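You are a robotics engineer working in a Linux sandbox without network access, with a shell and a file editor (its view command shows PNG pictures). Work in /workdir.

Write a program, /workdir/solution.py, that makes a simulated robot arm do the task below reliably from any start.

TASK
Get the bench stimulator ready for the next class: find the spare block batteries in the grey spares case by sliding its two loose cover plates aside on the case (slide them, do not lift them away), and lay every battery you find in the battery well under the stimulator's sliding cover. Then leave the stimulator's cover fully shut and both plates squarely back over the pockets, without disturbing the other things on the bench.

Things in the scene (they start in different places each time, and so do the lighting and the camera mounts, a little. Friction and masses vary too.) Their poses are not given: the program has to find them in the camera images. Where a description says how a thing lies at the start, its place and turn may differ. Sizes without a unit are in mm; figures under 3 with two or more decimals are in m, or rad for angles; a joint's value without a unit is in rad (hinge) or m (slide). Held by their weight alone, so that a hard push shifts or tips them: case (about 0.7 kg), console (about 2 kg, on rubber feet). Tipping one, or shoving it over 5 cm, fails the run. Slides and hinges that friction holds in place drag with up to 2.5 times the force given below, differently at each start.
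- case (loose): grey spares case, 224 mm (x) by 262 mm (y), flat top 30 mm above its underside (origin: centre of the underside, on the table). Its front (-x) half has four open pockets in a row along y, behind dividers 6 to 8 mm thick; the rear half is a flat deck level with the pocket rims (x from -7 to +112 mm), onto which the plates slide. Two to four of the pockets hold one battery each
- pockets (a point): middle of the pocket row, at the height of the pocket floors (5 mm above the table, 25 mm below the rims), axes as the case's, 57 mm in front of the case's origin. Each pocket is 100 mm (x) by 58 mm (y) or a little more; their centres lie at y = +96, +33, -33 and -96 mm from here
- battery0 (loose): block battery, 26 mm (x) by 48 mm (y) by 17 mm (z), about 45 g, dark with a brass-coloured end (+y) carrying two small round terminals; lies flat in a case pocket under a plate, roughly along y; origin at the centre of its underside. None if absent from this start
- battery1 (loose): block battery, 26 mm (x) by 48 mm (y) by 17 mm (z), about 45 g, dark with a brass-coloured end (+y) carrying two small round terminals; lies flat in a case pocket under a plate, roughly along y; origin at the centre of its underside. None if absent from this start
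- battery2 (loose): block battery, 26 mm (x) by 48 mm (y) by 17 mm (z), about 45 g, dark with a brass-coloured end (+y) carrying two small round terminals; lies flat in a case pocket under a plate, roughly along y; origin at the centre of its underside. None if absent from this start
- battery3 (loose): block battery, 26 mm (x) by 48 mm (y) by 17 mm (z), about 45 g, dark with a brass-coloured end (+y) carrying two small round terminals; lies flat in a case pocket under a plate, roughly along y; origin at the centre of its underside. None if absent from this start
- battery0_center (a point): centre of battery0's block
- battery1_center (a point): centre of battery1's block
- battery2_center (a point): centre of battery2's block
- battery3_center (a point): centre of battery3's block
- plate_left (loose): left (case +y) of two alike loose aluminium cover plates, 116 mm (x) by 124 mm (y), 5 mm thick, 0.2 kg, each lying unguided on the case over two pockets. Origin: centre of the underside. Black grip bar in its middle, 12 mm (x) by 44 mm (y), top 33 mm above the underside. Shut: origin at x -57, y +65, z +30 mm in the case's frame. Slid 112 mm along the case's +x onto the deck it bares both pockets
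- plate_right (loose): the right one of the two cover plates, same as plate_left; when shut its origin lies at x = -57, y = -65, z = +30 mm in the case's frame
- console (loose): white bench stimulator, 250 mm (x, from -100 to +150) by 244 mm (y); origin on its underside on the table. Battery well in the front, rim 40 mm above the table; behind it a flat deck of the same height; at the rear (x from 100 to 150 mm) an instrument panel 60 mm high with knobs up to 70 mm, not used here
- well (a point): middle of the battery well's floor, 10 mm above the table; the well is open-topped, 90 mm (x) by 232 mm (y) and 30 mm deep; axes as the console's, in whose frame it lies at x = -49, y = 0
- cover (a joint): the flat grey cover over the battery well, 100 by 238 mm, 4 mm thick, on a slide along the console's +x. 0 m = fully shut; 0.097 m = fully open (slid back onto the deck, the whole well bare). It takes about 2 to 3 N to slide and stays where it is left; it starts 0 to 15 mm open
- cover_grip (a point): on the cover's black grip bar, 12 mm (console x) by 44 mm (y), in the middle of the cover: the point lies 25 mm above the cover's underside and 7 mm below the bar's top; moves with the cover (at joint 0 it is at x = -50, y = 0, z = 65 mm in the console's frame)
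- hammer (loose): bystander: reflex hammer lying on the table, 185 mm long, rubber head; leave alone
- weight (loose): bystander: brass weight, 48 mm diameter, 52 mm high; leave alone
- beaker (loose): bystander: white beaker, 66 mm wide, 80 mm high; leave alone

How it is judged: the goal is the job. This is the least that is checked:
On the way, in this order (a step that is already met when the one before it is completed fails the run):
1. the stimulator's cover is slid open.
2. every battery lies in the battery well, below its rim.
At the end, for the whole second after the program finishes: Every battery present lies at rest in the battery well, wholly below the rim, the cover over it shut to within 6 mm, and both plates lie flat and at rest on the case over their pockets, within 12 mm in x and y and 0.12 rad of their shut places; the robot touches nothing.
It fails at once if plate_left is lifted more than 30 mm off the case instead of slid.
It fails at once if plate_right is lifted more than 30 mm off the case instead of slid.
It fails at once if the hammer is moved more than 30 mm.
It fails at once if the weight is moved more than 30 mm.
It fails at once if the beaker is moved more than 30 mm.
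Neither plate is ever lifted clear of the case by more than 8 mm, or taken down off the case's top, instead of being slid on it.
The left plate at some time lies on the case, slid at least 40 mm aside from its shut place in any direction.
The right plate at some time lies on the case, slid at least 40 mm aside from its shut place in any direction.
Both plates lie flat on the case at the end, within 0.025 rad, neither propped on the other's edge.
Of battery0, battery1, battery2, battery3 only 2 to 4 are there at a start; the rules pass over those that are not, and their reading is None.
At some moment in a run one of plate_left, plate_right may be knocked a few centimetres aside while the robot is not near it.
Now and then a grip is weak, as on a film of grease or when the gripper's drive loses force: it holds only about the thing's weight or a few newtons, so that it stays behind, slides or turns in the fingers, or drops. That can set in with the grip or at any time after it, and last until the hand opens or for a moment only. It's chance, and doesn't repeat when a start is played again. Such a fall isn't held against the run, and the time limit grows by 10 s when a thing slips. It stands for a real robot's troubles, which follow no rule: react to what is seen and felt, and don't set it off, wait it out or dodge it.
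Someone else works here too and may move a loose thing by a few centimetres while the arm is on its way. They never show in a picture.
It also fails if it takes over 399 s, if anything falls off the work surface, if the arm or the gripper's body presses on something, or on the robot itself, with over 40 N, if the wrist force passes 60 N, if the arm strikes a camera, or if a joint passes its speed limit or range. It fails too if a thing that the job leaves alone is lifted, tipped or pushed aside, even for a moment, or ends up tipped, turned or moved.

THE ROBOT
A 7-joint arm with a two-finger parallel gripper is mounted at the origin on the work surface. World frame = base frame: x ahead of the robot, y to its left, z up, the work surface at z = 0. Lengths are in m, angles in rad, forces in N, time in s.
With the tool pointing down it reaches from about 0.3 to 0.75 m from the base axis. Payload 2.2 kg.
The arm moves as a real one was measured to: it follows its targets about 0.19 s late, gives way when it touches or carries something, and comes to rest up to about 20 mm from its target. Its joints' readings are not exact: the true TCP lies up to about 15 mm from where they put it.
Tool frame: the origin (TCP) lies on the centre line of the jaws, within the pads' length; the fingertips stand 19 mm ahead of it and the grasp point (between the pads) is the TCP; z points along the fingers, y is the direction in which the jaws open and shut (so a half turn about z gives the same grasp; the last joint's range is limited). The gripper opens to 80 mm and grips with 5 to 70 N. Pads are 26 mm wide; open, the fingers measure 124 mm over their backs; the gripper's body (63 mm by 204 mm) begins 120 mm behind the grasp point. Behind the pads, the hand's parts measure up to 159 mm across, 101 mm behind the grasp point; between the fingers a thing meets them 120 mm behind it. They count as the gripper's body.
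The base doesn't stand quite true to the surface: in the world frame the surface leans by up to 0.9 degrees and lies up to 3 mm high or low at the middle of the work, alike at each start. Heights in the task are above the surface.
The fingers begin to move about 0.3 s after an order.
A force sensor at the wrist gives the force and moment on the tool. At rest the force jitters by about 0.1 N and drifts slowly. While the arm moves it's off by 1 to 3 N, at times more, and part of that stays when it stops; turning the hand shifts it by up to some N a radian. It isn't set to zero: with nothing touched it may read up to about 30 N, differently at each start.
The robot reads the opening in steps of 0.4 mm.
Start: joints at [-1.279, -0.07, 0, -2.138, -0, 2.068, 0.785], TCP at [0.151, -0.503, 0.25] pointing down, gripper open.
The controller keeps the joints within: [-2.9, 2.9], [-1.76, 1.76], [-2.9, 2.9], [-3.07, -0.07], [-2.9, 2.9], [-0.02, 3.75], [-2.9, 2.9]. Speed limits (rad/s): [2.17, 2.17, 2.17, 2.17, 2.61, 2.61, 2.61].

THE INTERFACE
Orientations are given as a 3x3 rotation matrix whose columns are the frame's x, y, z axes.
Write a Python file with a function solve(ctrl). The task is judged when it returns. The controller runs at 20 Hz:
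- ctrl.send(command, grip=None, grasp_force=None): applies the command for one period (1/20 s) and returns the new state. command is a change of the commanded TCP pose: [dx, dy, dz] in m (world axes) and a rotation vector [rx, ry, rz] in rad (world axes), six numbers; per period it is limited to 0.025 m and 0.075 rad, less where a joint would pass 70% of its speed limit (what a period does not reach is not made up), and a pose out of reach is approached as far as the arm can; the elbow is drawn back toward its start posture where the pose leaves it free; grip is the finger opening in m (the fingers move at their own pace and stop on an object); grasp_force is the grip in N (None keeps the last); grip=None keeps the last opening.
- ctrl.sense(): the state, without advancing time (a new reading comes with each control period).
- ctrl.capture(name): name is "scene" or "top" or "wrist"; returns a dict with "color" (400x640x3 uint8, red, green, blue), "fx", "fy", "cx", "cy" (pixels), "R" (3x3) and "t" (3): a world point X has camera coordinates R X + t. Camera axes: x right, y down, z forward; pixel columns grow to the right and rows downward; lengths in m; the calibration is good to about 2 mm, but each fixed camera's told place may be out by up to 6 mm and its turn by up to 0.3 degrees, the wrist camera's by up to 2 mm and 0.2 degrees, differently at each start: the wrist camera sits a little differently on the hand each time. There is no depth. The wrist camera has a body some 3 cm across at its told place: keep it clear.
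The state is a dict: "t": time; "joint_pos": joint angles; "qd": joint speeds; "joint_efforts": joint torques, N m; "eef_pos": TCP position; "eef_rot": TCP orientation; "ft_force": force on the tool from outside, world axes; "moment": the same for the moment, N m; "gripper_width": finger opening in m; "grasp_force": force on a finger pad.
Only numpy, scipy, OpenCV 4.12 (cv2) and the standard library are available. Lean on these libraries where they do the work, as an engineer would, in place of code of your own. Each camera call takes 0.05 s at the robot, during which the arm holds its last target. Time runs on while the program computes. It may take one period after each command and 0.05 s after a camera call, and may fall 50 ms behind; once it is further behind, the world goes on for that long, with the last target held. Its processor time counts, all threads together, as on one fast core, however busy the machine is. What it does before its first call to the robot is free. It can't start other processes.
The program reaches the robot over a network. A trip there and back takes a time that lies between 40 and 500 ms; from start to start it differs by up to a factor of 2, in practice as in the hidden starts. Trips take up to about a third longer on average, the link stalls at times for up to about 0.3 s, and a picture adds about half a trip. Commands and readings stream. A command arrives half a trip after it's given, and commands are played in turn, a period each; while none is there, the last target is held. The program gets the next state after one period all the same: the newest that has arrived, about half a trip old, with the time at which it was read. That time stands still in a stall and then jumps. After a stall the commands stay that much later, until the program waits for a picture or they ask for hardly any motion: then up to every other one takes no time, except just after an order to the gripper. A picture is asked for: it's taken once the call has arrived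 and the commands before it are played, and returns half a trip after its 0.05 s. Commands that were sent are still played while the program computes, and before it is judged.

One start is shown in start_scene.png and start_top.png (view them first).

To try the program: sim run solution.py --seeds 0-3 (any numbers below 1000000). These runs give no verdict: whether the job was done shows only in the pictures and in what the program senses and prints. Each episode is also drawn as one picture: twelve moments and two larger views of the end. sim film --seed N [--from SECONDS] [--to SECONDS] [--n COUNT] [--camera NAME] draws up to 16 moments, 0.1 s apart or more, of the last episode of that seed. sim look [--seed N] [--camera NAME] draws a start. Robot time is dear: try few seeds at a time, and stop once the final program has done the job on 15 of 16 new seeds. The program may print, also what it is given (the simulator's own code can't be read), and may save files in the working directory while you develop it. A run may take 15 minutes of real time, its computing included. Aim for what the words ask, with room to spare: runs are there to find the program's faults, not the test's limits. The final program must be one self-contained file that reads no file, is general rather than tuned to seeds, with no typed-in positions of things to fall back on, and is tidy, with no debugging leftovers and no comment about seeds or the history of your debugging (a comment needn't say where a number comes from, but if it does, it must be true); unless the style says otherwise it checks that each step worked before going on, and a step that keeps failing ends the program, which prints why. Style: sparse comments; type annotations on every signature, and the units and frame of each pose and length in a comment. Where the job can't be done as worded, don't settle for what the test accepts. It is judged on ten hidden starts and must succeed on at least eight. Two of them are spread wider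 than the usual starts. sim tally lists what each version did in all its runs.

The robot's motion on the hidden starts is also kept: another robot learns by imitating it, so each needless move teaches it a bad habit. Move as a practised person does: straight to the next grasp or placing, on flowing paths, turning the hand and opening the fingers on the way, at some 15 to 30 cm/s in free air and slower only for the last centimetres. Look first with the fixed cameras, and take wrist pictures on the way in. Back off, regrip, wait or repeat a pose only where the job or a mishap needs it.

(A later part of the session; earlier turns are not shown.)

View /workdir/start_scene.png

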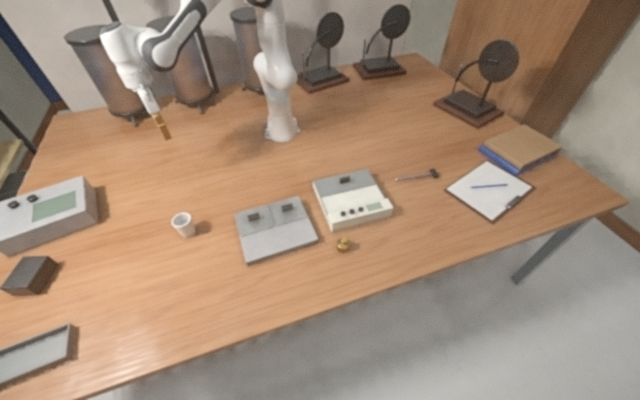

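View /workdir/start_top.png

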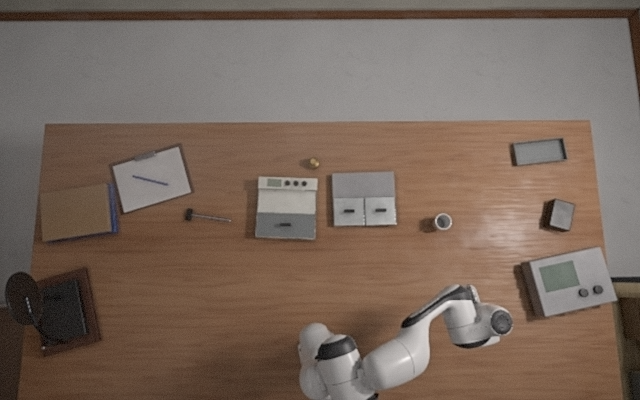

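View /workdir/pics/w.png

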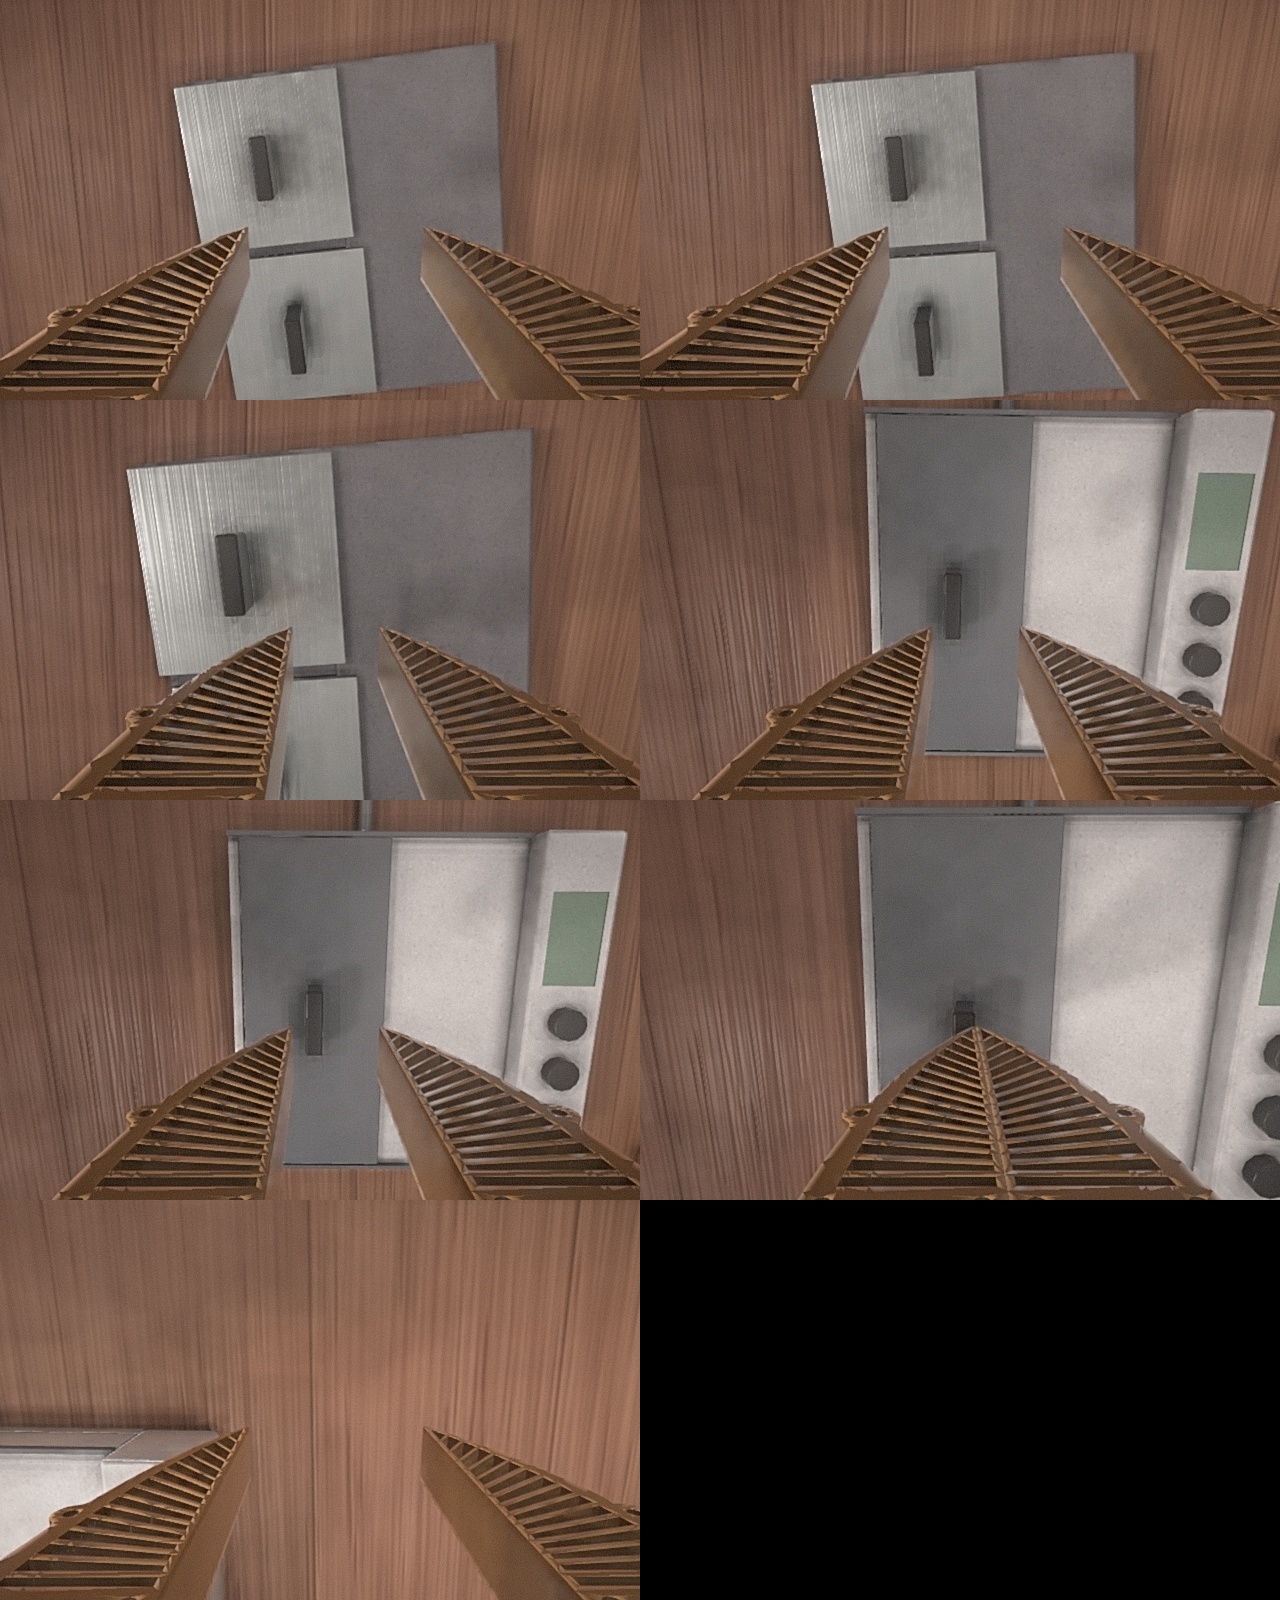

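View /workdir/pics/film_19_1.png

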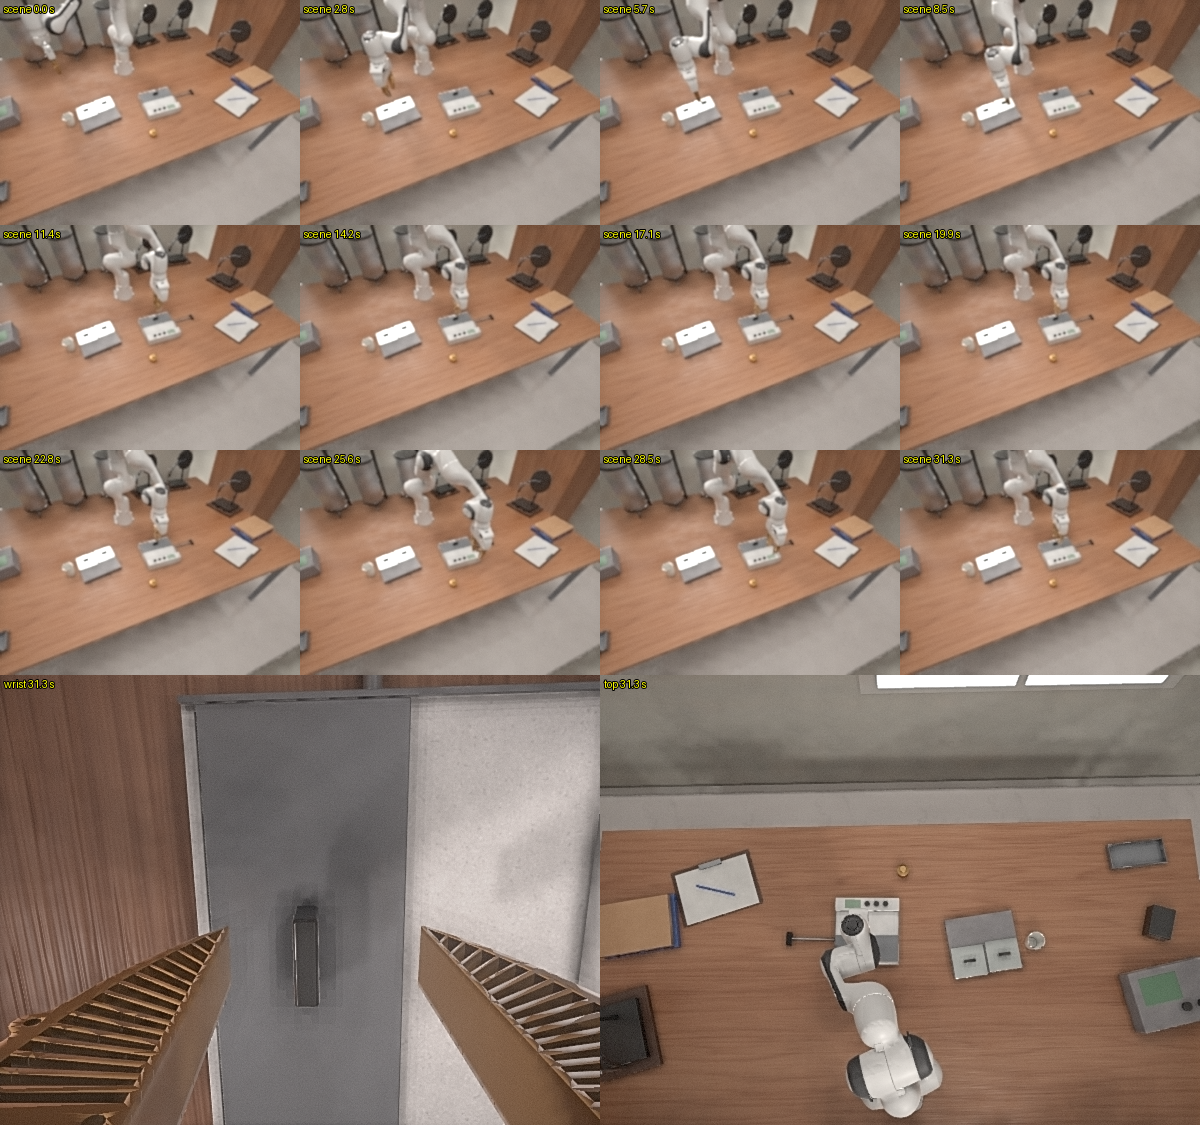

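```bash
cd /workdir; cat > dev/kin.py <<'E'
import numpy as np
from scipy.spatial.transform import Rotation as Rot
DH=[(0,.333,0),(0,0,-np.pi/2),(0,.316,np.pi/2),(.0825,0,np.pi/2),(-.0825,.384,-np.pi/2),(0,0,np.pi/2),(.088,0,np.pi/2)]
def fk(q,L=0.3170):
    T=np.eye(4);zs=[];ps=[]
    for (a,d,al),th in zip(DH,q):
        ca,sa,c,s=np.cos(al),np.sin(al),np.cos(th),np.sin(th)
        T=T@np.array([[c,-s,0,a],[s*ca,c*ca,-sa,-d*sa],[s*sa,c*sa,ca,d*ca],[0,0,0,1]])
        zs.append(T[:3,2]);ps.append(T[:3,3])
    p=T[:3,3]+L*T[:3,2]; R=T[:3,:3]@Rot.from_rotvec([0,0,-np.pi/4]).as_matrix()
    zs=np.array(zs);ps=np.array(ps)
    return p,R,np.vstack([np.cross(zs,p-ps).T,zs.T])
def down(yaw):
    c,s=np.cos(yaw),np.sin(yaw)
    return np.array([[-s,c,0],[c,s,0],[0,0,-1.]])
E
cat > dev/a2.py <<'E'
import pickle,sys; sys.path.insert(0,'dev')
from kin import *
np.set_printoptions(precision=1,suppress=True,linewidth=200)
log,pics=pickle.load(open('data/p1.pkl','rb'))
for i in (0,100,300,470):
    s=log[i][2]; p,R,J=fk(s['joint_pos'],0); print(R.T@(s['eef_pos']-p)*1e3, Rot.from_matrix(R.T@s['eef_rot']).as_rotvec()*1e3)
print(fk([-1.279, -0.07, 0, -2.138, -0, 2.068, 0.785])[:2])
for i in range(0,len(log),4):
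    s=log[i][2]; print(i,'%.2f'%s['t'],s['joint_pos']*1e3,s['qd']*1e3,s['joint_efforts'])
E
python3 dev/a2.py
```

```text
[  0.   -0.  293.3] [0.  0.  0.4]
[  0.    0.  293.3] [-0.   0.   0.4]
[  0.   -0.  293.3] [0.  0.  0.4]
[  0.   -0.  293.3] [0.  0.  0.4]
(array([ 0.2, -0.5,  0.2]), array([[ 0.3, -1. , -0. ],
       [-1. , -0.3, -0. ],
       [ 0. ,  0. , -1. ]]))
0 0.00 [-1279.    -65.      0.  -2137.3    -0.   2068.    785. ] [-0.5  0.6  0.6  1.   0.6  0.7 -0.1] [ -0.1 -28.5  -0.1  23.    0.6   2.5  -0. ]
4 0.11 [-1279.    -65.     -0.  -2137.3    -0.   2068.    785. ] [ 0.6  0.6 -0.2  0.4  0.1  0.1  0.6] [ -0.1 -28.5  -0.1  23.    0.6   2.5  -0. ]
8 0.31 [-1279.    -65.     -0.  -2137.3    -0.   2068.    785. ] [-0.3  0.9  0.6  0.4 -0.2 -0.8  0.3] [  0.2 -28.5   0.2  23.    0.5   2.5  -0.2]
12 0.49 [-1277.7   -65.     -0.  -2137.3    -0.   2068.    775.8] [  26.8   -0.6    1.4    0.6    0.     0.6 -157.6] [  1.2 -28.4   1.2  22.4   0.5   2.5  -0.4]
16 0.68 [-1266.4   -65.      1.3 -2139.5    -0.   2068.    726. ] [  73.6   -0.6   24.2  -26.2    0.2    0.4 -263.7] [  0.7 -28.8   1.1  22.3   0.6   2.6  -0.4]
20 0.91 [-1247.1   -65.     11.  -2148.5    -0.   2068.    630.9] [ 108.5    0.2   59.7  -53.1    0.7    0.4 -563.4] [  1.1 -29.7   1.5  22.2   0.7   3.   -0.5]
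24 1.07 [-1225.6   -65.     22.4 -2158.8    -0.   2069.8   525. ] [ 148.6   -0.2   74.9  -72.6    0.2   42.4 -704. ] [  0.9 -30.3   1.3  22.1   0.8   3.2  -0.4]
28 1.29 [-1188.9   -67.7    39.3 -2179.     -0.   2084.1   356.2] [ 189.   -27.2   81.6 -108.9   -0.2   76.5 -848.7] [  0.8 -30.2   1.   22.1   0.9   3.2  -0.4]
32 1.47 [-1153.5   -73.2    53.7 -2198.5    -0.   2098.    199.9] [ 216.1  -31.2   84.  -109.9   -0.2   81.9 -935.2] [  0.7 -29.7   0.9  22.    1.1   3.2  -0.4]
36 1.70 [-1099.7   -77.6    73.6 -2221.8    -0.   2118.    -27.5] [  242.4    -1.5    85.7   -85.      0.7    87.9 -1008.5] [  0.5 -29.2   0.7  21.9   1.2   3.2  -0.4]
40 1.91 [-1047.9   -77.6    91.3 -2238.2    -0.   2135.9  -241.2] [  253.6     0.5    84.9   -70.     -0.5    82.5 -1038.4] [  0.4 -28.3   0.6  21.8   1.3   3.2  -0.4]
44 2.11 [ -997.2   -77.6   108.1 -2250.2    -0.   2151.4  -449. ] [  252.3     1.7    82.7   -48.7     0.1    72.2 -1036.3] [  0.3 -26.9   0.5  21.8   1.3   3.2  -0.4]
48 2.27 [ -955.9   -73.2   121.6 -2254.6    -0.   2163.1  -619.7] [  242.5    56.4    79.2    -0.8    -0.     69.4 -1010.9] [  0.2 -26.5   0.4  21.7   1.2   3.3  -0.4]
52 2.51 [ -901.9   -53.8   139.  -2254.6    -0.   2183.7  -847.8] [ 218.3   99.5   69.6    0.3    0.1   97.1 -938.8] [  0.1 -27.4   0.4  22.8   1.    3.3  -0.4]
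56 2.71 [ -860.7   -33.7   151.9 -2253.1    -0.   2201.5 -1026.2] [ 192.7  105.7   59.1   33.5   -1.1   64.3 -840.4] [  0.1 -28.1   0.4  23.7   0.7   3.3  -0.4]
60 2.91 [ -825.    -11.    161.9 -2239.7    -0.   2210.  -1181.8] [ 164.3  118.6   40.7   88.5    0.2   28.7 -709.9] [  0.1 -28.6   0.5  23.3   0.5   3.3  -0.4]
64 3.62 [ -755.9    46.5   168.5 -2193.1    -0.   2216.6 -1449.4] [  4.7  11.8  -0.6  11.2  -0.6   0.  -39.9] [  0.2 -30.6   0.1  23.3  -0.1   3.3  -0.4]
68 3.83 [ -755.8    47.    168.5 -2192.1    -0.   2216.6 -1453.3] [-0.4  0.4 -0.6  1.8 -0.3 -1.  -5.7] [  0.3 -30.5   0.2  23.2  -0.1   3.3  -0.5]
72 4.03 [ -755.8    47.    168.5 -2192.     -0.   2216.6 -1453.9] [ 0.3  0.1  0.2  0.6 -0.  -0.9 -2. ] [  0.4 -30.5  -0.   23.2  -0.    3.3  -0.5]
76 4.22 [ -753.1    47.    165.9 -2192.     -0.   2216.6 -1454. ] [ 36.4  -0.5 -37.1  -0.7   0.2  -0.2  -0.6] [  0.6 -30.5  -0.2  23.2  -0.    3.3  -0.5]
80 4.42 [ -743.6    47.    156.4 -2192.     -0.   2216.6 -1454.3] [ 51.5   0.2 -52.    0.4   0.2   0.6  -1.4] [  0.5 -30.6  -0.2  23.2   0.    3.3  -0.5]
84 5.17 [ -712.2    47.    124.9 -2191.9    -0.   2216.6 -1454.9] [ 7.7 -0.5 -7.1 -0.  -0.5 -0.1  0.7] [  0.5 -30.8  -0.2  23.2   0.1   3.3  -0.4]
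88 5.38 [ -711.8    47.    124.6 -2191.9    -0.   2216.6 -1454.9] [ 0.4 -0.8 -0.3 -0.   0.3 -0.4 -1.1] [  0.5 -30.8  -0.3  23.2   0.1   3.3  -0.5]
92 5.58 [ -711.5    47.    124.3 -2191.9    -0.   2216.7 -1454.9] [ 11.3   1.6 -12.6   0.4   0.    0.9  -0.1] [  0.5 -30.5  -0.3  23.    0.1   3.4  -0.5]
96 5.77 [ -706.2    53.3   118.9 -2191.9    -0.   2224.7 -1454.9] [ 39.5  87.1 -38.9  -1.2  -0.1 103.7   0.3] [  0.5 -29.4  -0.3  21.1  -0.    3.3  -0.4]
100 5.98 [ -697.4    86.7   110.2 -2197.3    -0.1  2265.5 -1454.9] [ 38.8 201.2 -40.9 -67.7  -4.4 261.5   0.3] [  0.5 -31.   -0.1  20.5  -0.2   3.3  -0.4]
104 6.13 [ -691.7   118.    104.1 -2208.5    -2.1  2305.8 -1454.9] [ 37.2 206.9 -39.3 -70.5 -17.1 256.3   0.1] [  0.5 -32.8   0.   20.8  -0.2   3.4  -0.4]
108 6.38 [ -683.4   156.     95.3 -2217.4    -4.9  2347.1 -1454.9] [ 32.2  83.2 -32.7   0.5  -0.8  63.4  -0.1] [  0.5 -34.7   0.2  20.9  -0.2   3.4  -0.4]
112 6.58 [ -677.3   160.5    89.5 -2217.4    -4.9  2351.  -1454.9] [ 24.6  -2.  -22.5   0.4   0.4   2.3  -0.2] [  0.5 -34.1   0.1  20.6  -0.2   3.4  -0.4]
116 6.77 [ -672.7   160.5    85.  -2217.4    -4.9  2351.3 -1454.9] [ 26.4  -0.3 -26.8  -0.7  -0.5  -0.5   0.6] [  0.5 -34.1   0.   20.5  -0.1   3.4  -0.4]
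120 7.49 [ -656.2   160.5    68.6 -2217.4    -4.9  2351.4 -1454.9] [ 7.  -0.4 -5.4 -0.7 -0.3  0.7  0.4] [  0.5 -34.2  -0.   20.6   0.    3.4  -0.4]
124 7.71 [ -655.8   160.5    68.2 -2217.4    -4.9  2351.4 -1454.9] [-0.1 -0.8  0.2 -0.5 -0.2  0.8  0.6] [  0.5 -34.2  -0.   20.6   0.    3.4  -0.4]
128 7.91 [ -655.6   160.5    68.  -2217.4    -4.9  2351.4 -1454.9] [ 9.7 -0.8 -4.  -0.1  0.6 -0.3  0.1] [  0.8 -34.3   0.2  20.4   0.    3.3  -0.3]
132 8.11 [ -647.5   160.5    67.9 -2218.2    -4.9  2351.4 -1454.9] [ 81.   -3.1  -0.6 -20.1   0.8  -0.9  -0. ] [  1.3 -35.5   1.   19.6   0.3   3.3   0.2]
136 8.29 [ -621.9   150.1    68.  -2234.3    -4.9  2352.  -1440.6] [ 201.7 -127.6   11.1 -162.3   -0.1    7.7  210.9] [  1.7 -36.3   2.6  19.7   0.5   3.3   0.5]
140 8.51 [ -573.1   103.6    87.6 -2284.2    -4.9  2352.5 -1367.7] [ 250.9 -287.3  158.3 -283.2   -0.1    0.3  440.8] [  1.1 -34.1   1.9  19.7   0.8   3.2   0.5]
144 8.70 [ -520.2    42.8   123.8 -2341.7    -4.2  2352.5 -1272.3] [ 300.3 -334.8  214.2 -304.    27.8   -0.1  541.1] [  0.6 -31.4   1.2  19.7   1.2   2.9   0.5]
148 8.89 [ -458.7   -19.7   168.4 -2396.2     8.2  2352.5 -1164.8] [ 339.6 -309.5  249.3 -253.4   89.    -0.   584.6] [  0.4 -28.8   0.7  19.9   1.2   2.5   0.5]
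152 9.09 [ -387.6   -74.7   220.  -2437.6    27.7  2352.5 -1043.7] [ 367.7 -235.9  262.4 -155.4   98.9   -0.4  622.2] [  0.1 -26.6   0.   20.1   1.2   1.9   0.5]
156 9.28 [ -319.5  -109.5   267.  -2455.7    44.2  2348.9  -929.1] [ 370.1 -144.   246.   -36.7   77.6  -66.2  622.8] [ -0.2 -25.2  -0.6  20.3   1.2   1.6   0.4]
160 9.51 [ -236.1  -133.1   317.9 -2456.7    57.2  2334.   -789.9] [340.9 -68.4 184.5  -0.6  30.2 -38.8 560.6] [ -0.4 -24.2  -1.1  22.    1.2   1.6   0.4]
164 10.25 [  -84.7  -139.    358.5 -2415.5    59.1  2299.8  -574. ] [-1.5  0.3 -3.7 -0.5 -0.8 -0.5  1.9] [ -0.2 -22.3  -2.5  22.6   0.8   1.6   0.4]
168 10.45 [  -84.7  -139.    356.5 -2415.5    59.1  2299.5  -574. ] [-0.1  0.4 -8.1 -0.4 -0.2 -1.1  0.1] [  0.1 -22.4  -2.   22.6   0.8   1.7   0.4]
172 10.66 [  -84.   -138.9   355.  -2415.5    59.1  2299.5  -574. ] [ 24.4   0.1 -31.5  -0.7  -0.2  -0.3  -0.1] [  0.4 -22.4  -2.3  22.6   0.7   1.7   0.4]
176 10.82 [  -71.8  -138.5   341.7 -2415.5    59.1  2299.4  -574. ] [ 106.9    4.1 -111.5    0.4    1.     0.1   -0.2] [  0.4 -22.5  -2.1  22.6   0.5   1.7   0.4]
180 11.00 [  -51.7  -137.7   321.4 -2415.5    59.1  2299.4  -573.9] [ 116.3    4.4 -114.8   -0.1    0.    -1.     3.1] [  0.3 -22.7  -2.   22.6   0.3   1.7   0.5]
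184 11.73 [   17.5  -135.1   253.3 -2415.5    59.1  2299.4  -570. ] [ 23.4   1.3 -21.1  -0.2   0.1  -0.6   2.9] [  0.3 -23.4  -1.7  22.6  -0.1   1.7   0.5]
188 11.93 [   18.8  -135.    252.2 -2415.5    59.1  2299.4  -569.8] [ 0.1  0.3  0.8  0.8 -0.1  0.7  0.2] [  0.3 -23.4  -1.7  22.6  -0.1   1.7   0.5]
192 12.12 [   19.5  -134.9   251.6 -2415.5    59.1  2299.4  -569.7] [ 24.7   4.5 -24.8   0.3   0.1   1.    1.9] [  0.4 -23.2  -1.8  22.4  -0.2   1.7   0.5]
196 12.32 [   29.8  -128.4   241.3 -2415.5    56.2  2299.4  -567.2] [ 55.   61.8 -52.6   0.7 -25.9   0.7  19.9] [  0.3 -22.9  -1.7  21.4  -0.2   2.4   0.5]
200 12.52 [   42.4  -106.2   229.2 -2415.9    48.   2304.   -560.9] [ 72.6 176.6 -69.9 -18.4 -54.1 135.5  41.9] [  0.3 -23.1  -1.5  19.9  -0.2   3.3   0.5]
204 12.74 [   58.8   -56.7   213.3 -2429.1    34.5  2360.1  -551.3] [ 72.3 236.  -71.2 -68.5 -58.4 274.5  38.9] [  0.3 -25.7  -1.   20.1  -0.2   3.3   0.5]
208 12.94 [   72.9   -17.5   199.1 -2437.3    25.7  2400.3  -545.7] [ 68.9 132.1 -70.6  -4.6 -23.2  99.1  13.9] [  0.3 -27.8  -0.7  20.2  -0.2   3.3   0.5]
212 13.13 [   85.8    -7.5   186.1 -2437.3    24.2  2407.2  -544.9] [ 65.8   0.1 -63.5   2.7   0.4   6.2   1. ] [  0.3 -27.3  -0.6  19.8  -0.2   3.3   0.5]
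216 13.32 [   97.6    -7.5   174.9 -2437.3    24.1  2407.7  -544.5] [ 61.8  -0.5 -59.7   0.9  -1.1   0.2   1.9] [  0.3 -27.4  -0.7  19.8  -0.2   3.2   0.4]
220 14.07 [  134.7    -7.5   137.9 -2437.3    23.2  2407.8  -543.7] [ 12.8  -0.1 -11.1  -0.2  -0.6  -0.1   1. ] [  0.3 -27.6  -0.7  19.8  -0.2   3.2   0.5]
224 14.28 [  135.4    -7.5   137.4 -2437.3    23.2  2407.8  -543.6] [ 0.3 -0.4 -0.3  1.1 -0.  -0.8  0.5] [  0.3 -27.6  -0.7  19.8  -0.2   3.2   0.5]
228 14.47 [  135.9    -7.5   136.8 -2437.3    22.9  2408.   -543.6] [ 13.5   0.4 -19.   -0.2  -6.9   8.2   0. ] [  0.3 -27.4  -0.9  20.3  -0.2   3.3   0.4]
232 14.68 [  141.2    -7.5   129.8 -2437.3    21.7  2409.2  -543.6] [ 34.4   0.2 -39.1  -0.   -2.8   2.5  -0.4] [  0.4 -27.3  -0.6  20.4  -0.2   3.2   0.4]
236 14.88 [  149.1    -7.5   121.7 -2437.3    21.5  2409.3  -543.6] [ 42.    0.1 -40.6   0.9  -0.4   0.1   0.2] [  0.3 -27.4  -0.7  20.4  -0.2   3.3   0.5]
240 15.07 [  157.1    -7.5   113.9 -2437.3    21.5  2409.3  -543.6] [ 38.3   0.4 -38.7  -0.5  -0.9   0.1  -0.2] [  0.3 -27.4  -0.7  20.4  -0.2   3.2   0.4]
244 15.28 [  164.3    -7.5   106.1 -2437.3    20.8  2410.3  -543.6] [ 31.8   0.  -39.7   0.5  -6.    7.5  -0.1] [  0.3 -27.2  -0.7  20.9  -0.2   3.2   0.4]
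248 15.43 [  168.9    -7.5   100.5 -2437.3    20.3  2410.9  -543.6] [ 30.4   0.5 -34.2   0.1  -1.3   1.5   0.3] [  0.4 -27.2  -0.6  21.   -0.2   3.2   0.4]
252 15.66 [  176.2    -7.5    93.1 -2437.3    20.2  2410.9  -543.6] [ 32.4   0.4 -29.9   1.2   0.3  -0.3  -0.6] [  0.3 -27.3  -0.7  21.   -0.2   3.2   0.4]
256 15.88 [  182.5    -7.5    87.  -2437.3    20.2  2410.9  -543.6] [ 28.    0.2 -26.4  -0.3  -0.3   0.8  -0.3] [  0.4 -27.4  -0.7  20.7  -0.2   3.2   0.4]
260 16.07 [  188.3    -7.5    82.4 -2437.3    20.2  2410.9  -543.3] [ 30.4  -1.1 -23.4  -0.8  -0.8   0.8   3. ] [  0.3 -27.5  -0.7  20.3  -0.2   3.2   0.5]
264 16.27 [  193.7    -7.5    77.5 -2437.3    20.2  2410.9  -543.1] [ 25.6  -0.6 -25.1  -0.6  -0.6   0.1   0. ] [  0.3 -27.5  -0.7  20.3  -0.2   3.2   0.4]
268 16.45 [  198.     -7.5    73.  -2437.3    20.2  2410.9  -543.1] [ 22.7  -0.  -22.9  -0.4  -0.8  -0.9   0.4] [  0.3 -27.5  -0.7  20.3  -0.2   3.2   0.5]
272 16.68 [  203.2    -7.5    68.3 -2437.3    20.2  2410.9  -542.6] [ 25.1  -0.2 -17.4  -0.9  -0.3   0.    6.3] [  0.3 -27.7  -0.7  19.7  -0.2   3.1   0.5]
276 16.83 [  207.2    -7.5    65.5 -2437.3    20.2  2410.9  -541.7] [ 23.6   0.6 -18.5   0.3   0.6   0.1   3.5] [  0.2 -27.7  -0.8  19.7  -0.2   3.1   0.5]
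280 17.07 [  211.8    -7.5    61.  -2437.3    20.2  2410.9  -541.5] [ 18.2   0.5 -19.1  -0.5   0.2  -1.2  -0.4] [  0.3 -27.8  -0.7  19.7  -0.2   3.1   0.4]
284 17.26 [  215.2    -7.5    57.5 -2437.3    20.2  2410.9  -541.5] [ 17.9   0.3 -16.1  -0.8  -0.3   0.    2.8] [  0.4 -27.7  -0.5  19.7  -0.2   3.1   0.5]
288 17.48 [  221.2    -7.5    56.5 -2437.3    20.2  2410.9  -536.5] [31.7 -0.1 -5.5 -0.5 -0.4 -0.9 22.2] [  0.1 -27.7  -0.9  19.8  -0.2   3.1   0.5]
292 17.66 [  225.5    -7.5    54.2 -2437.3    20.2  2410.9  -534.8] [ 15.6   0.4 -18.1  -0.5  -0.5   0.4   0.3] [  0.2 -27.7  -0.8  19.8  -0.2   3.1   0.5]
296 17.88 [  228.4    -7.5    50.4 -2437.3    20.2  2410.9  -534.8] [ 13.1   0.2 -15.7   0.   -0.4   0.4   0.2] [  0.3 -27.7  -0.7  19.9  -0.2   3.1   0.4]
300 18.07 [  231.7    -7.5    48.7 -2437.3    20.2  2410.9  -533.2] [28.5 -0.   0.7 -0.8 -0.6  0.  27.6] [  0.5 -27.7  -0.5  20.1  -0.2   3.1   0.5]
304 18.26 [  237.     -7.5    48.2 -2437.3    20.2  2410.9  -529.1] [21.  -0.2 -8.8  0.2  0.3  0.3  9.3] [  0.1 -27.7  -0.9  20.   -0.2   3.1   0.4]
308 18.48 [  240.     -7.5    45.3 -2437.3    20.2  2410.9  -528.7] [ 10.5   0.2 -15.1   0.8   0.3  -0.3   0. ] [  0.3 -27.7  -0.7  20.   -0.2   3.1   0.4]
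312 18.63 [  241.7    -7.5    43.1 -2437.3    20.2  2410.9  -528.7] [ 11.2  -0.3 -12.3  -0.7  -0.6  -0.    0.4] [  0.3 -27.7  -0.7  20.   -0.2   3.1   0.4]
316 18.82 [  242.6    -7.5    38.9 -2437.3    19.5  2410.9  -528.7] [  0.1  -0.2 -26.8   0.4  -6.1  -0.4   0.4] [  0.3 -27.8  -0.6  19.9  -0.2   3.1   0.3]
320 19.07 [  243.4    -7.5    35.4 -2437.3    19.   2410.9  -528.7] [ 9.5 -0.2 -8.1 -0.7 -0.2 -0.6 -0.4] [  0.4 -27.8  -0.7  19.9  -0.2   3.1   0.3]
324 19.26 [  245.4    -7.5    34.  -2437.3    19.   2410.9  -528.7] [10.3  0.1 -8.8  0.9  0.5 -0.1  0.1] [  0.3 -27.8  -0.7  19.9  -0.2   3.1   0.3]
328 19.44 [  246.7    -7.5    31.8 -2437.3    18.8  2410.9  -528.7] [ -0.9   0.1 -22.1  -0.2  -6.9   0.1   0.6] [ -0.  -27.8  -1.   19.7  -0.2   3.1   0.2]
332 19.67 [  246.7    -7.5    27.1 -2437.3    17.7  2410.9  -528.7] [ 0.4  0.1 -7.2  0.7 -1.6 -0.4  0. ] [  0.4 -27.8  -0.6  19.7  -0.2   3.1   0.2]
336 19.88 [  247.2    -7.5    26.6 -2437.3    17.7  2410.9  -528.7] [ 7.   0.1 -4.6 -0.3  0.1  0.7  0. ] [  0.3 -27.8  -0.7  19.7  -0.2   3.1   0.2]
340 20.04 [  248.5    -7.5    25.6 -2437.3    17.7  2410.9  -528.7] [ 6.3  0.5 -6.1  0.3 -0.4 -0.1 -0.6] [  0.3 -28.2  -0.7  19.9  -0.2   3.    0.2]
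344 20.27 [  249.6    -7.5    24.5 -2437.3    17.7  2410.9  -528.7] [ 4.6  0.5 -4.9 -0.1  0.1 -0.8 -0. ] [  0.3 -28.6  -0.7  20.2  -0.2   3.    0.2]
348 20.48 [  250.6    -7.5    23.5 -2437.3    17.7  2410.9  -528.7] [ 5.1 -0.5 -4.6 -0.4  0.5  0.  -0.1] [  0.3 -28.6  -0.7  20.2  -0.2   3.    0.2]
352 20.67 [  251.5    -7.5    22.5 -2437.3    17.7  2410.9  -528.7] [ 5.8  0.1 -5.8  0.7  0.5  0.3  0.8] [  0.3 -28.6  -0.7  20.2  -0.2   3.    0.2]
356 20.86 [  252.4    -7.5    21.7 -2437.3    17.7  2410.9  -528.7] [ 3.6 -0.3 -3.7 -0.1  0.5  0.8 -0.4] [  0.3 -29.3  -0.7  20.7  -0.2   2.9   0.2]
360 21.07 [  253.2    -7.8    20.9 -2437.3    17.7  2410.9  -528.7] [ 4.2 -0.5 -4.8 -0.5  0.2 -0.3 -0.4] [  0.3 -29.3  -0.7  20.7  -0.2   2.9   0.2]
364 21.28 [  254.1    -7.9    20.1 -2437.3    17.7  2410.9  -528.7] [ 3.7 -0.4 -3.6 -0.4 -0.9  0.3 -0.2] [  0.3 -29.3  -0.7  20.7  -0.2   2.9   0.2]
368 21.48 [  254.7    -7.9    19.4 -2437.3    17.7  2410.9  -528.7] [ 3.3 -0.3 -3.3 -0.2 -0.5 -0.  -0.3] [  0.3 -28.7  -0.7  20.3  -0.2   3.    0.2]
372 21.65 [  255.2    -7.9    18.9 -2437.3    17.7  2410.9  -528.7] [ 2.8  0.4 -3.2  0.9 -0.3 -0.6  0.4] [  0.3 -28.5  -0.7  20.2  -0.2   3.    0.2]
376 21.88 [  255.9    -7.9    18.2 -2437.3    17.7  2410.9  -528.7] [ 2.4 -0.  -2.9  0.7  0.2  0.2  0.3] [  0.3 -28.5  -0.7  20.2  -0.2   3.    0.2]
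380 22.03 [  256.3    -7.9    17.8 -2437.3    17.7  2410.9  -528.7] [ 2.4  0.7 -3.  -0.1 -0.  -0.5  0.3] [  0.3 -28.5  -0.7  20.2  -0.2   3.    0.2]
384 22.27 [  256.9    -7.9    17.1 -2437.3    17.7  2410.9  -528.7] [ 2.5  0.2 -2.5  0.5 -0.1 -1.3 -0.5] [  0.3 -27.8  -0.7  19.6  -0.2   3.1   0.2]
388 22.48 [  257.4    -7.9    16.6 -2437.3    17.6  2410.9  -528.7] [ 2.4 -0.6 -2.2  0.1 -0.7 -0.  -0.2] [  0.3 -27.8  -0.7  19.6  -0.2   3.1   0.2]
392 22.67 [  257.8    -7.9    16.2 -2437.3    17.6  2410.9  -528.7] [ 1.7 -0.6 -1.9 -0.8  0.1  0.3  0.5] [  0.3 -27.8  -0.7  19.6  -0.2   3.1   0.2]
396 22.88 [  258.2    -7.9    15.8 -2437.3    17.6  2410.9  -528.7] [ 1.6  0.3 -3.  -0.4 -0.5  0.9  0.3] [  0.3 -27.7  -0.8  19.9  -0.2   3.1   0.2]
400 23.06 [  258.3    -6.6    13.3 -2434.6    16.7  2410.9  -528.7] [ -0.2  41.5 -28.8  78.5  -9.7  -1.1   0.3] [ -0.1 -26.7  -1.   21.9  -0.2   3.2   0. ]
404 23.27 [  258.3    28.3     3.4 -2382.6    14.5  2410.9  -528.7] [  0.  289.3 -58.4 390.   -8.9  -0.3  -0. ] [ -0.7 -27.4  -0.8  21.6  -0.2   2.4  -0.3]
408 23.48 [  258.3   102.5    -8.7 -2288.4    13.7  2409.7  -531.5] [ -0.2 425.2 -60.1 527.2  -0.2 -49.2 -43.2] [ -1.3 -31.   -0.6  21.4  -0.2   1.5  -0.5]
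412 23.66 [  254.7   178.7   -16.  -2191.5    13.7  2390.2  -540.7] [ -36.4  381.8  -20.6  494.3   -0.7 -128.8  -51.4] [ -1.2 -34.6  -0.5  21.4  -0.    1.6  -0.4]
416 23.88 [  247.6   241.3   -17.7 -2111.1    13.7  2368.9  -548.5] [-20.3 175.9   0.6 211.4  -0.2 -52.5 -16. ] [ -0.9 -37.4  -0.3  21.4  -0.    1.6  -0.5]
420 24.05 [  246.5   257.2   -17.7 -2092.5    13.7  2364.1  -549.3] [ -0.2  26.2   0.3  33.6  -0.3 -13.5   0.5] [ -1.1 -37.5  -0.3  22.   -0.    1.7  -0.4]
424 24.26 [  246.5   258.    -17.7 -2090.2    13.7  2362.2  -549.3] [ 0.1  0.9  0.2  4.4 -0.1 -3.6  0.1] [ -1.1 -37.2  -0.3  22.   -0.1   1.6  -0.5]
428 24.45 [  246.5   258.    -17.7 -2090.     13.7  2361.9  -549.3] [ 0.5 -0.4  0.2  0.4 -0.2  0.6 -0.1] [ -1.2 -37.2  -0.2  22.1  -0.1   1.6  -0.5]
432 24.67 [  246.5   258.    -17.7 -2090.     13.7  2361.9  -549.3] [-0.1  0.5  0.2  0.2  0.3 -0.   0.3] [ -1.2 -37.2  -0.2  22.1  -0.1   1.6  -0.5]
436 24.86 [  246.5   258.    -17.7 -2089.9    13.7  2361.9  -549.3] [-0.  -0.3 -0.   3.1 -0.1 -3.7  0.1] [ -1.1 -37.2  -0.1  22.2  -0.1   1.6  -0.4]
440 25.07 [  246.5   265.1   -16.8 -2073.5    13.7  2353.   -549.3] [  -0.3  112.9   25.1  224.5   -0.  -103.4   -0.1] [  0.7 -36.3   1.5  22.9  -0.1   1.7  -0.2]
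444 25.26 [  251.2   309.9    -7.9 -1994.8    13.7  2321.1  -549.3] [  66.8  361.5   47.   598.3   -0.7 -229.5   -0.4] [  1.  -37.4   1.5  22.9   0.    1.7   0.4]
448 25.47 [  271.7   407.7     0.1 -1838.7    13.7  2262.9  -534.6] [ 114.1  543.8   28.1  846.2   -0.1 -316.6  118.5] [  0.2 -41.4   1.   23.   -0.1   1.6   0.5]
452 25.67 [  294.9   528.      4.2 -1646.8    12.8  2187.6  -509.3] [ 115.4  649.2   12.8 1056.2  -10.5 -428.1  125.3] [ -0.1 -45.6   1.   23.5  -0.1   1.6   0.5]
456 25.87 [  315.8   658.6     5.2 -1432.1    10.9  2099.5  -487.6] [  88.3  631.4    0.2 1038.2   -7.  -428.    86.2] [ -0.5 -49.8   0.9  23.6  -0.1   1.6   0.4]
460 26.07 [  328.    768.1     5.2 -1255.1     9.9  2030.5  -475.5] [  25.8  372.    -0.4  571.3   -2.2 -189.4   27.5] [ -0.9 -53.7   0.6  23.9  -0.1   1.6   0.5]
464 26.27 [  329.2   810.3     5.2 -1192.2     9.7  2011.7  -474. ] [ -1.1  88.2  -0.6 138.8  -1.1 -43.8   0.2] [ -0.6 -54.4   0.8  24.8  -0.    1.6   0.5]
468 26.48 [  329.2   816.8     5.2 -1178.4     9.7  2005.6  -474. ] [ -1.2  -1.6  -1.6  24.4   0.2 -19.9   0.4] [ -0.5 -53.3   0.7  24.6  -0.    1.6   0.5]
472 27.21 [  329.2   816.8     5.2 -1175.4     9.7  2003.3  -474. ] [ 0.3  0.7 -0.1  0.3 -0.2  0.8 -0.1] [ -0.5 -53.2   0.6  24.6   0.1   1.6   0.4]
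476 27.40 [  329.2   816.8     5.2 -1175.4     9.7  2003.3  -474. ] [ 0.1  1.2 -0.3  0.9 -0.5  0.4 -0.1] [ -0.5 -53.2   0.6  24.6   0.1   1.6   0.4]
480 27.60 [  329.2   816.8     5.2 -1175.4     9.7  2003.3  -474. ] [ 0.3  0.1  0.6  0.8 -0.1  0.4  0.3] [ -0.6 -53.5   0.5  24.    0.1   1.7   0.4]
484 27.77 [  329.2   814.6     5.2 -1182.1     9.7  2003.3  -474. ] [   0.1  -71.7   -0.7 -177.7   -0.3    2.4    0.2] [ -1.3 -56.7   0.   21.9   0.1   3.    0.4]
488 28.01 [  328.3   741.8     2.4 -1322.8     9.7  2060.9  -474. ] [ -15.2 -547.7  -14.4 -975.5    0.6  427.4   -0.2] [ -1.8 -56.5  -0.2  22.4   0.1   3.2   0.3]
492 28.20 [  323.1   611.9     0.1 -1538.4     9.7  2148.8  -474. ] [  -35.5  -779.2   -11.1 -1199.9    -1.3   461.9    -0.7] [ -1.4 -51.5  -0.2  21.4   0.1   3.    0. ]
496 28.41 [  315.6   443.2    -2.4 -1801.      9.7  2232.7  -474. ] [  -34.8  -807.    -15.  -1293.1     0.8   403.2     0.4] [ -1.3 -45.1  -0.3  20.9   0.    3.2  -0.3]
500 28.58 [  309.9   307.4    -5.6 -2015.8     9.7  2300.1  -474.5] [  -31.   -744.8   -20.8 -1138.6     0.1   345.4   -20.1] [ -1.3 -40.8  -0.5  20.9  -0.    3.3  -0.5]
504 28.81 [  303.    154.3   -10.6 -2237.5     9.7  2361.4  -484.1] [ -29.3 -601.3  -20.9 -817.3    0.1  202.1  -50. ] [ -1.1 -34.6  -0.5  20.4  -0.1   3.3  -0.5]
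508 28.99 [  298.5    62.3   -13.6 -2357.8     9.7  2389.1  -491.7] [ -18.1 -389.7  -10.2 -483.3   -0.1  104.3  -28.9] [ -1.  -30.6  -0.5  20.2  -0.1   3.3  -0.4]
512 29.17 [  297.     17.2   -14.1 -2411.3     9.7  2400.5  -493.9] [   0.6 -132.5    1.  -146.    -0.7   33.5   -0.3] [ -1.1 -28.9  -0.5  19.8  -0.1   3.3  -0.5]
516 29.41 [  297.      8.2   -14.1 -2422.1     9.7  2404.7  -493.9] [ 0.1 -0.3 -0.2 -4.6 -0.5  4.5  1.1] [ -1.2 -29.3  -0.5  19.2  -0.1   3.2  -0.5]
520 29.61 [  297.      8.2   -14.1 -2422.3     9.7  2405.   -493.9] [-0.4  0.1  0.1 -0.  -0.3 -0.1 -0.8] [ -1.2 -29.3  -0.5  19.2  -0.1   3.2  -0.5]
```

```bash
cd /workdir; sed -i 's/L=0.3170/L=0.2933/' dev/kin.py; cat > dev/a3.py <<'E'
import pickle,sys; sys.path.insert(0,'dev')
from kin import *
from scipy.optimize import least_squares
np.set_printoptions(precision=2,suppress=True,linewidth=200)
log,pics=pickle.load(open('data/p1.pkl','rb'))
Q0=np.array([-1.279, -0.07, 0, -2.138, -0, 2.068, 0.785])
p0,R0,_=fk(Q0); print(p0*1e3)
def qcmd(k):
    q=Q0.copy(); out=[]
    for p,y,s in log:
        p=p-np.array([0.151,-0.503,0.25])+p0
        for it in range(2):
            pp,R,J=fk(q); e=np.r_[p-pp,Rot.from_matrix(down(y)@R.T).as_rotvec()]
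            Ji=np.linalg.pinv(J); dq=Ji@e
            if it==0: dq+=(np.eye(7)-Ji@J)[:,2]*k*(-q[2])
            q=q+dq
        out.append(q)
    return np.array(out)
q=np.array([s['joint_pos'] for _,_,s in log]); qd=np.array([s['qd'] for _,_,s in log]); t=np.array([s['t'] for _,_,s in log]); tau=np.array([s['joint_efforts'] for _,_,s in log])
for k in (0.03,0.04,0.05):
    qc=qcmd(k); print(k); 
    for i in (40,63,83,119,150,163,183,219,260,300,380,425,470,520): print(i,(qc[max(i-9,0)]-q[i])*1e3)
E
python3 dev/a3.py
```

```text
[ 151.04 -502.86  250.05]
0.03
40 [  12.34  -26.56   14.26  -32.71   13.24   31.38 -107.34]
63 [ -4.68  22.07  19.4   25.8   -6.73  15.11 -63.91]
83 [ -2.81   6.6    3.63  12.58 -10.3   15.73 -11.29]
119 [ -5.74 -13.91   6.38 -14.32 -13.49  26.38  -5.23]
150 [ 12.92 -78.45  48.31 -59.06  24.43   3.01  71.18]
163 [-11.9  -19.88  42.38  16.69  19.07 -40.11  44.33]
183 [-27.43   5.84  29.73  23.54  -3.84 -32.17  21.82]
219 [-28.04 -10.4   31.33 -10.64 -18.49  22.58  30.58]
260 [-20.04  -2.43  23.43  -1.05 -18.59  17.52  30.76]
300 [ -7.8   -5.65  15.19  -5.1  -18.91  18.33  34.57]
380 [  2.84 -15.66  -1.21  -8.55 -17.12  11.33  18.56]
425 [-14.04   2.01   9.43  22.03 -10.77 -34.01 -13.66]
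470 [ -3.57   9.87   8.52  33.62 -20.69 -34.77  27.77]
520 [-15.04 -25.74   7.82 -25.66  -9.9   25.32 -15.67]
0.04
40 [  17.77  -26.5     8.94  -32.71   12.57   31.38 -106.83]
63 [ 12.88  21.98   1.76  25.8   -6.08  15.12 -64.39]
83 [ 23.28   6.41 -22.68  12.57  -8.5   15.74 -12.59]
119 [ 21.09 -14.2  -20.66 -14.34  -7.77  26.43  -9.28]
150 [ 41.28 -77.69  19.92 -59.1   19.51   3.13  74.83]
163 [ 28.02 -17.54   2.79  16.56  10.29 -39.64  50.92]
183 [ 30.64   8.16 -27.73  23.44 -13.99 -31.8   29.42]
219 [ 33.35 -10.21 -30.12 -10.64 -20.19  22.59  31.82]
260 [ 26.66  -2.39 -23.3   -1.05 -19.3   17.52  31.27]
300 [ 23.91  -5.63 -16.54  -5.1  -19.55  18.33  35.04]
380 [ 14.85 -15.66 -13.24  -8.55 -17.55  11.33  18.88]
425 [ -9.29   2.03   4.52  22.03  -9.03 -34.02 -14.85]
470 [ -1.77   9.85   5.69  33.61 -18.43 -34.76  26.77]
520 [-13.24 -25.74   6.01 -25.66  -9.95  25.32 -15.63]
0.05
40 [  22.81  -26.45    3.99  -32.72   11.95   31.39 -106.36]
63 [ 28.21  21.9  -13.65  25.8   -5.51  15.12 -64.8 ]
83 [ 44.43   6.28 -44.02  12.57  -7.04  15.75 -13.63]
119 [ 39.47 -14.34 -39.18 -14.34  -3.86  26.46 -12.04]
150 [ 60.05 -77.25   1.12 -59.12  16.28   3.2   77.22]
163 [ 57.26 -16.02 -26.21  16.48   4.   -39.34  55.63]
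183 [ 74.16   9.57 -70.81  23.38 -21.38 -31.58  34.96]
219 [ 73.87 -10.13 -70.68 -10.64 -21.3   22.59  32.63]
260 [ 52.14  -2.38 -48.79  -1.05 -19.68  17.52  31.55]
300 [ 38.27  -5.62 -30.91  -5.1  -19.84  18.33  35.25]
380 [ 18.41 -15.66 -16.8   -8.55 -17.68  11.33  18.97]
425 [ -9.15   2.03   4.38  22.03  -8.98 -34.02 -14.88]
470 [ -1.31   9.85   4.97  33.61 -17.86 -34.76  26.52]
520 [-13.09 -25.74   5.86 -25.66  -9.96  25.32 -15.63]
```

```bash
cd /workdir; cat > dev/a4.py <<'E'
exec(open('dev/a3.py').read().split('for k in')[0])
def frames(q):
    T=np.eye(4);o=[]
    for (a,d,al),th in zip(DH,q):
        ca,sa,c,s=np.cos(al),np.sin(al),np.cos(th),np.sin(th)
        T=T@np.array([[c,-s,0,a],[s*ca,c*ca,-sa,-d*sa],[s*sa,c*sa,ca,d*ca],[0,0,0,1]]);o.append(T)
    return o
def greg(q):
    F=frames(q);A=np.zeros((7,28));g=np.array([0,0,9.81])
    for l in range(7):
        for j in range(l+1):
            z=F[j][:3,2]
            A[j,4*l]=np.cross(z,F[l][:3,3]-F[j][:3,3])@g
            for a in range(3):A[j,4*l+1+a]=np.cross(z,F[l][:3,a])@g
    return A
G=np.array([greg(x) for x in q])
# command play time: per segment
seg=np.searchsorted([i for i,_,_ in pics],np.arange(len(log)),side='right')
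tc=np.zeros(len(log))
for s in set(seg):
    m=np.where(seg==s)[0]; tc[m]=np.percentile(t[m]-0.05*m,85)+0.05*m
best=[]
for L in (0.107,0.2933):
  J=np.array([fk(x,L)[2] for x in q])
  for k in (0.035,0.036,0.037):
    qc=qcmd(k)
    for d in (0.2,0.25,0.3,0.35,0.4):
        idx=np.interp(t-d,np.ravel(np.c_[tc,tc+0.0499]),np.ravel(np.c_[np.arange(len(t))-1,np.arange(len(t))])).clip(0)
        dq=np.array([np.interp(idx,np.arange(len(t)),qc[:,j]) for j in range(7)]).T-q
        cols=[]
        for v in (dq,-qd):
            cols.append(v[:,:,None]*np.eye(7))
            for sl in (slice(0,3),slice(3,6)): cols.append(np.einsum('nij,nik,nk->nj',J[:,sl],J[:,sl],v)[...,None])
        A=np.concatenate(cols+[G],2).reshape(-1,46)
        x=np.linalg.lstsq(A,tau.ravel(),rcond=1e-8)[0]; r=(A@x-tau.ravel()).reshape(-1,7)
        best.append((r.std(),L,k,d,x,r.std(0)))
best.sort(key=lambda b:b[0])
for b in best[:5]: print(b[:4],b[4][:18],b[5])
x=best[0][4]; net=tau-G@x[18:]
for j in range(7):
    print(j,[np.round(np.median(net[m,j]),2) if m.any() else None for m in ((qd[:,j]>.3),(qd[:,j]>.03)&(qd[:,j]<.3),(qd[:,j]<-.03)&(qd[:,j]>-.3),qd[:,j]<-.3)])
E
python3 dev/a4.py
```

```text
[ 151.04 -502.86  250.05]
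(np.float64(0.15819453523643243), 0.107, 0.037, 0.35) [ 29.89  30.37  66.64  24.2   18.79  25.65   9.66 374.33  12.35   4.43   6.14   6.87   5.08  -2.06   2.12   0.57  34.91   2.19] [0.21 0.17 0.13 0.23 0.08 0.05 0.05]
(np.float64(0.16775332007807303), 0.107, 0.036, 0.35) [ 36.82  29.72  78.61  23.45  19.69  26.79   9.49 371.04  12.75   3.72   5.9    6.56   4.77  -1.81   2.49   0.53  37.6    2.27] [0.2  0.19 0.17 0.24 0.08 0.05 0.05]
(np.float64(0.17928806593074198), 0.2933, 0.037, 0.35) [ 49.86  52.63  44.35  23.48  16.45  30.86  11.81 242.64   7.96   6.73   8.34   4.69   5.68  -1.58   1.15   1.03  19.82   1.4 ] [0.18 0.19 0.16 0.26 0.1  0.22 0.07]
(np.float64(0.18166167719801765), 0.2933, 0.036, 0.35) [ 59.67  52.    55.35  22.79  18.24  31.62  11.91 242.34   7.84   6.55   8.26   5.04   5.37  -1.69   1.54   1.    21.62   1.43] [0.18 0.2  0.17 0.26 0.09 0.2  0.07]
(np.float64(0.19403233782774898), 0.107, 0.037, 0.3) [ 32.9   27.11  62.34  17.98  22.08  26.53  10.93 272.81   8.8    7.12   6.03  10.57   4.45  -0.23   3.72   1.39  35.11   2.02] [0.22 0.21 0.18 0.3  0.07 0.1  0.08]
0 [np.float64(-0.0), np.float64(0.35), np.float64(-1.26), None]
1 [np.float64(-0.23), np.float64(-0.53), np.float64(-2.21), np.float64(-2.6)]
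2 [None, np.float64(0.91), np.float64(-0.59), None]
3 [np.float64(1.4), np.float64(1.97), np.float64(-0.22), np.float64(-0.17)]
4 [None, np.float64(0.8), np.float64(-0.42), None]
5 [np.float64(0.85), np.float64(0.94), np.float64(-0.76), np.float64(-0.84)]
6 [np.float64(0.46), np.float64(0.46), np.float64(-0.46), np.float64(-0.39)]
```

```bash
cd /workdir; cat > dev/a5.py <<'E'
exec(open('dev/a4.py').read().split('best=[]')[0])
KQ=np.array([40,30,50,25,35,25,10.]);DQ=np.array([4,6,5,5,3,2,1.]);KX=np.array([400]*3+[15]*3);DX=np.array([37]*3+[2]*3)
J=np.array([fk(x,0.107)[2] for x in q])
K=np.einsum('nij,i,nik->njk',J,KX,J)+np.diag(KQ);D=np.einsum('nij,i,nik->njk',J,DX,J)+np.diag(DQ)
res=[]
for k in (0.036,0.037,0.038,0.039):
  qc=qcmd(k)
  for d in np.arange(0.3,0.4,0.0125):
    idx=np.interp(t-d,tc,np.arange(len(t)))
    idx=np.interp(t-d,np.ravel(np.c_[tc,tc+0.0499]),np.ravel(np.c_[np.arange(len(t))-1,np.arange(len(t))])).clip(0)
    dq=np.array([np.interp(idx,np.arange(len(t)),qc[:,j]) for j in range(7)]).T-q
    net=np.einsum('njk,nk->nj',K,dq)-np.einsum('njk,nk->nj',D,qd)
    y=(tau-net).ravel(); x=np.linalg.lstsq(G.reshape(-1,28),y,rcond=1e-8)[0]
    res.append(((G.reshape(-1,28)@x-y).std(),k,d,tau-G@x))
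res.sort(key=lambda r:r[0]); print([r[:3] for r in res[:4]])
net=res[0][3]
ut,ui=np.unique(t,return_index=True); qdd=np.gradient(qd[ui],ut,axis=0); 
for j in range(7):
    m=np.abs(qd[ui,j])>0.02
    A=np.c_[np.sign(qd[ui,j]),np.ones(len(ui)),qd[ui,j],qdd[:,[0,2,4,6] if j%2==0 else [1,3,5]]][m]
    x=np.linalg.lstsq(A,net[ui,j][m],rcond=None)[0]; print(j+1,m.sum(),x,(A@x-net[ui,j][m]).std())
E
python3 dev/a5.py
```

```text
[ 151.04 -502.86  250.05]
[(np.float64(0.19732536667793102), 0.037, np.float64(0.36250000000000004)), (np.float64(0.20621742359530001), 0.038, np.float64(0.36250000000000004)), (np.float64(0.20897732703726712), 0.036, np.float64(0.36250000000000004)), (np.float64(0.22887566578716292), 0.037, np.float64(0.35000000000000003))]
1 266 [ 0.84 -0.47 -0.48  1.82  1.38 -0.51 -0.07] 0.14656954296362015
2 169 [ 1.08 -1.65  0.3   2.24 -0.87 -0.43] 0.21975294021006775
3 230 [ 0.86  0.17 -1.78  1.21  1.35 -0.29 -0.08] 0.08539010910486787
4 168 [ 0.92  0.81 -0.02 -0.91  0.96  0.55] 0.2765364178809082
5 30 [ 0.65 -0.01  0.63 -0.43 -0.25  0.3   0.23] 0.007411691561040242
6 145 [ 0.89  0.08 -0.08 -0.13  0.17  0.15] 0.11966666826925514
7 137 [ 0.46  0.01 -0.05  0.01 -0.01 -0.01  0.04] 0.012961405105758703
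```

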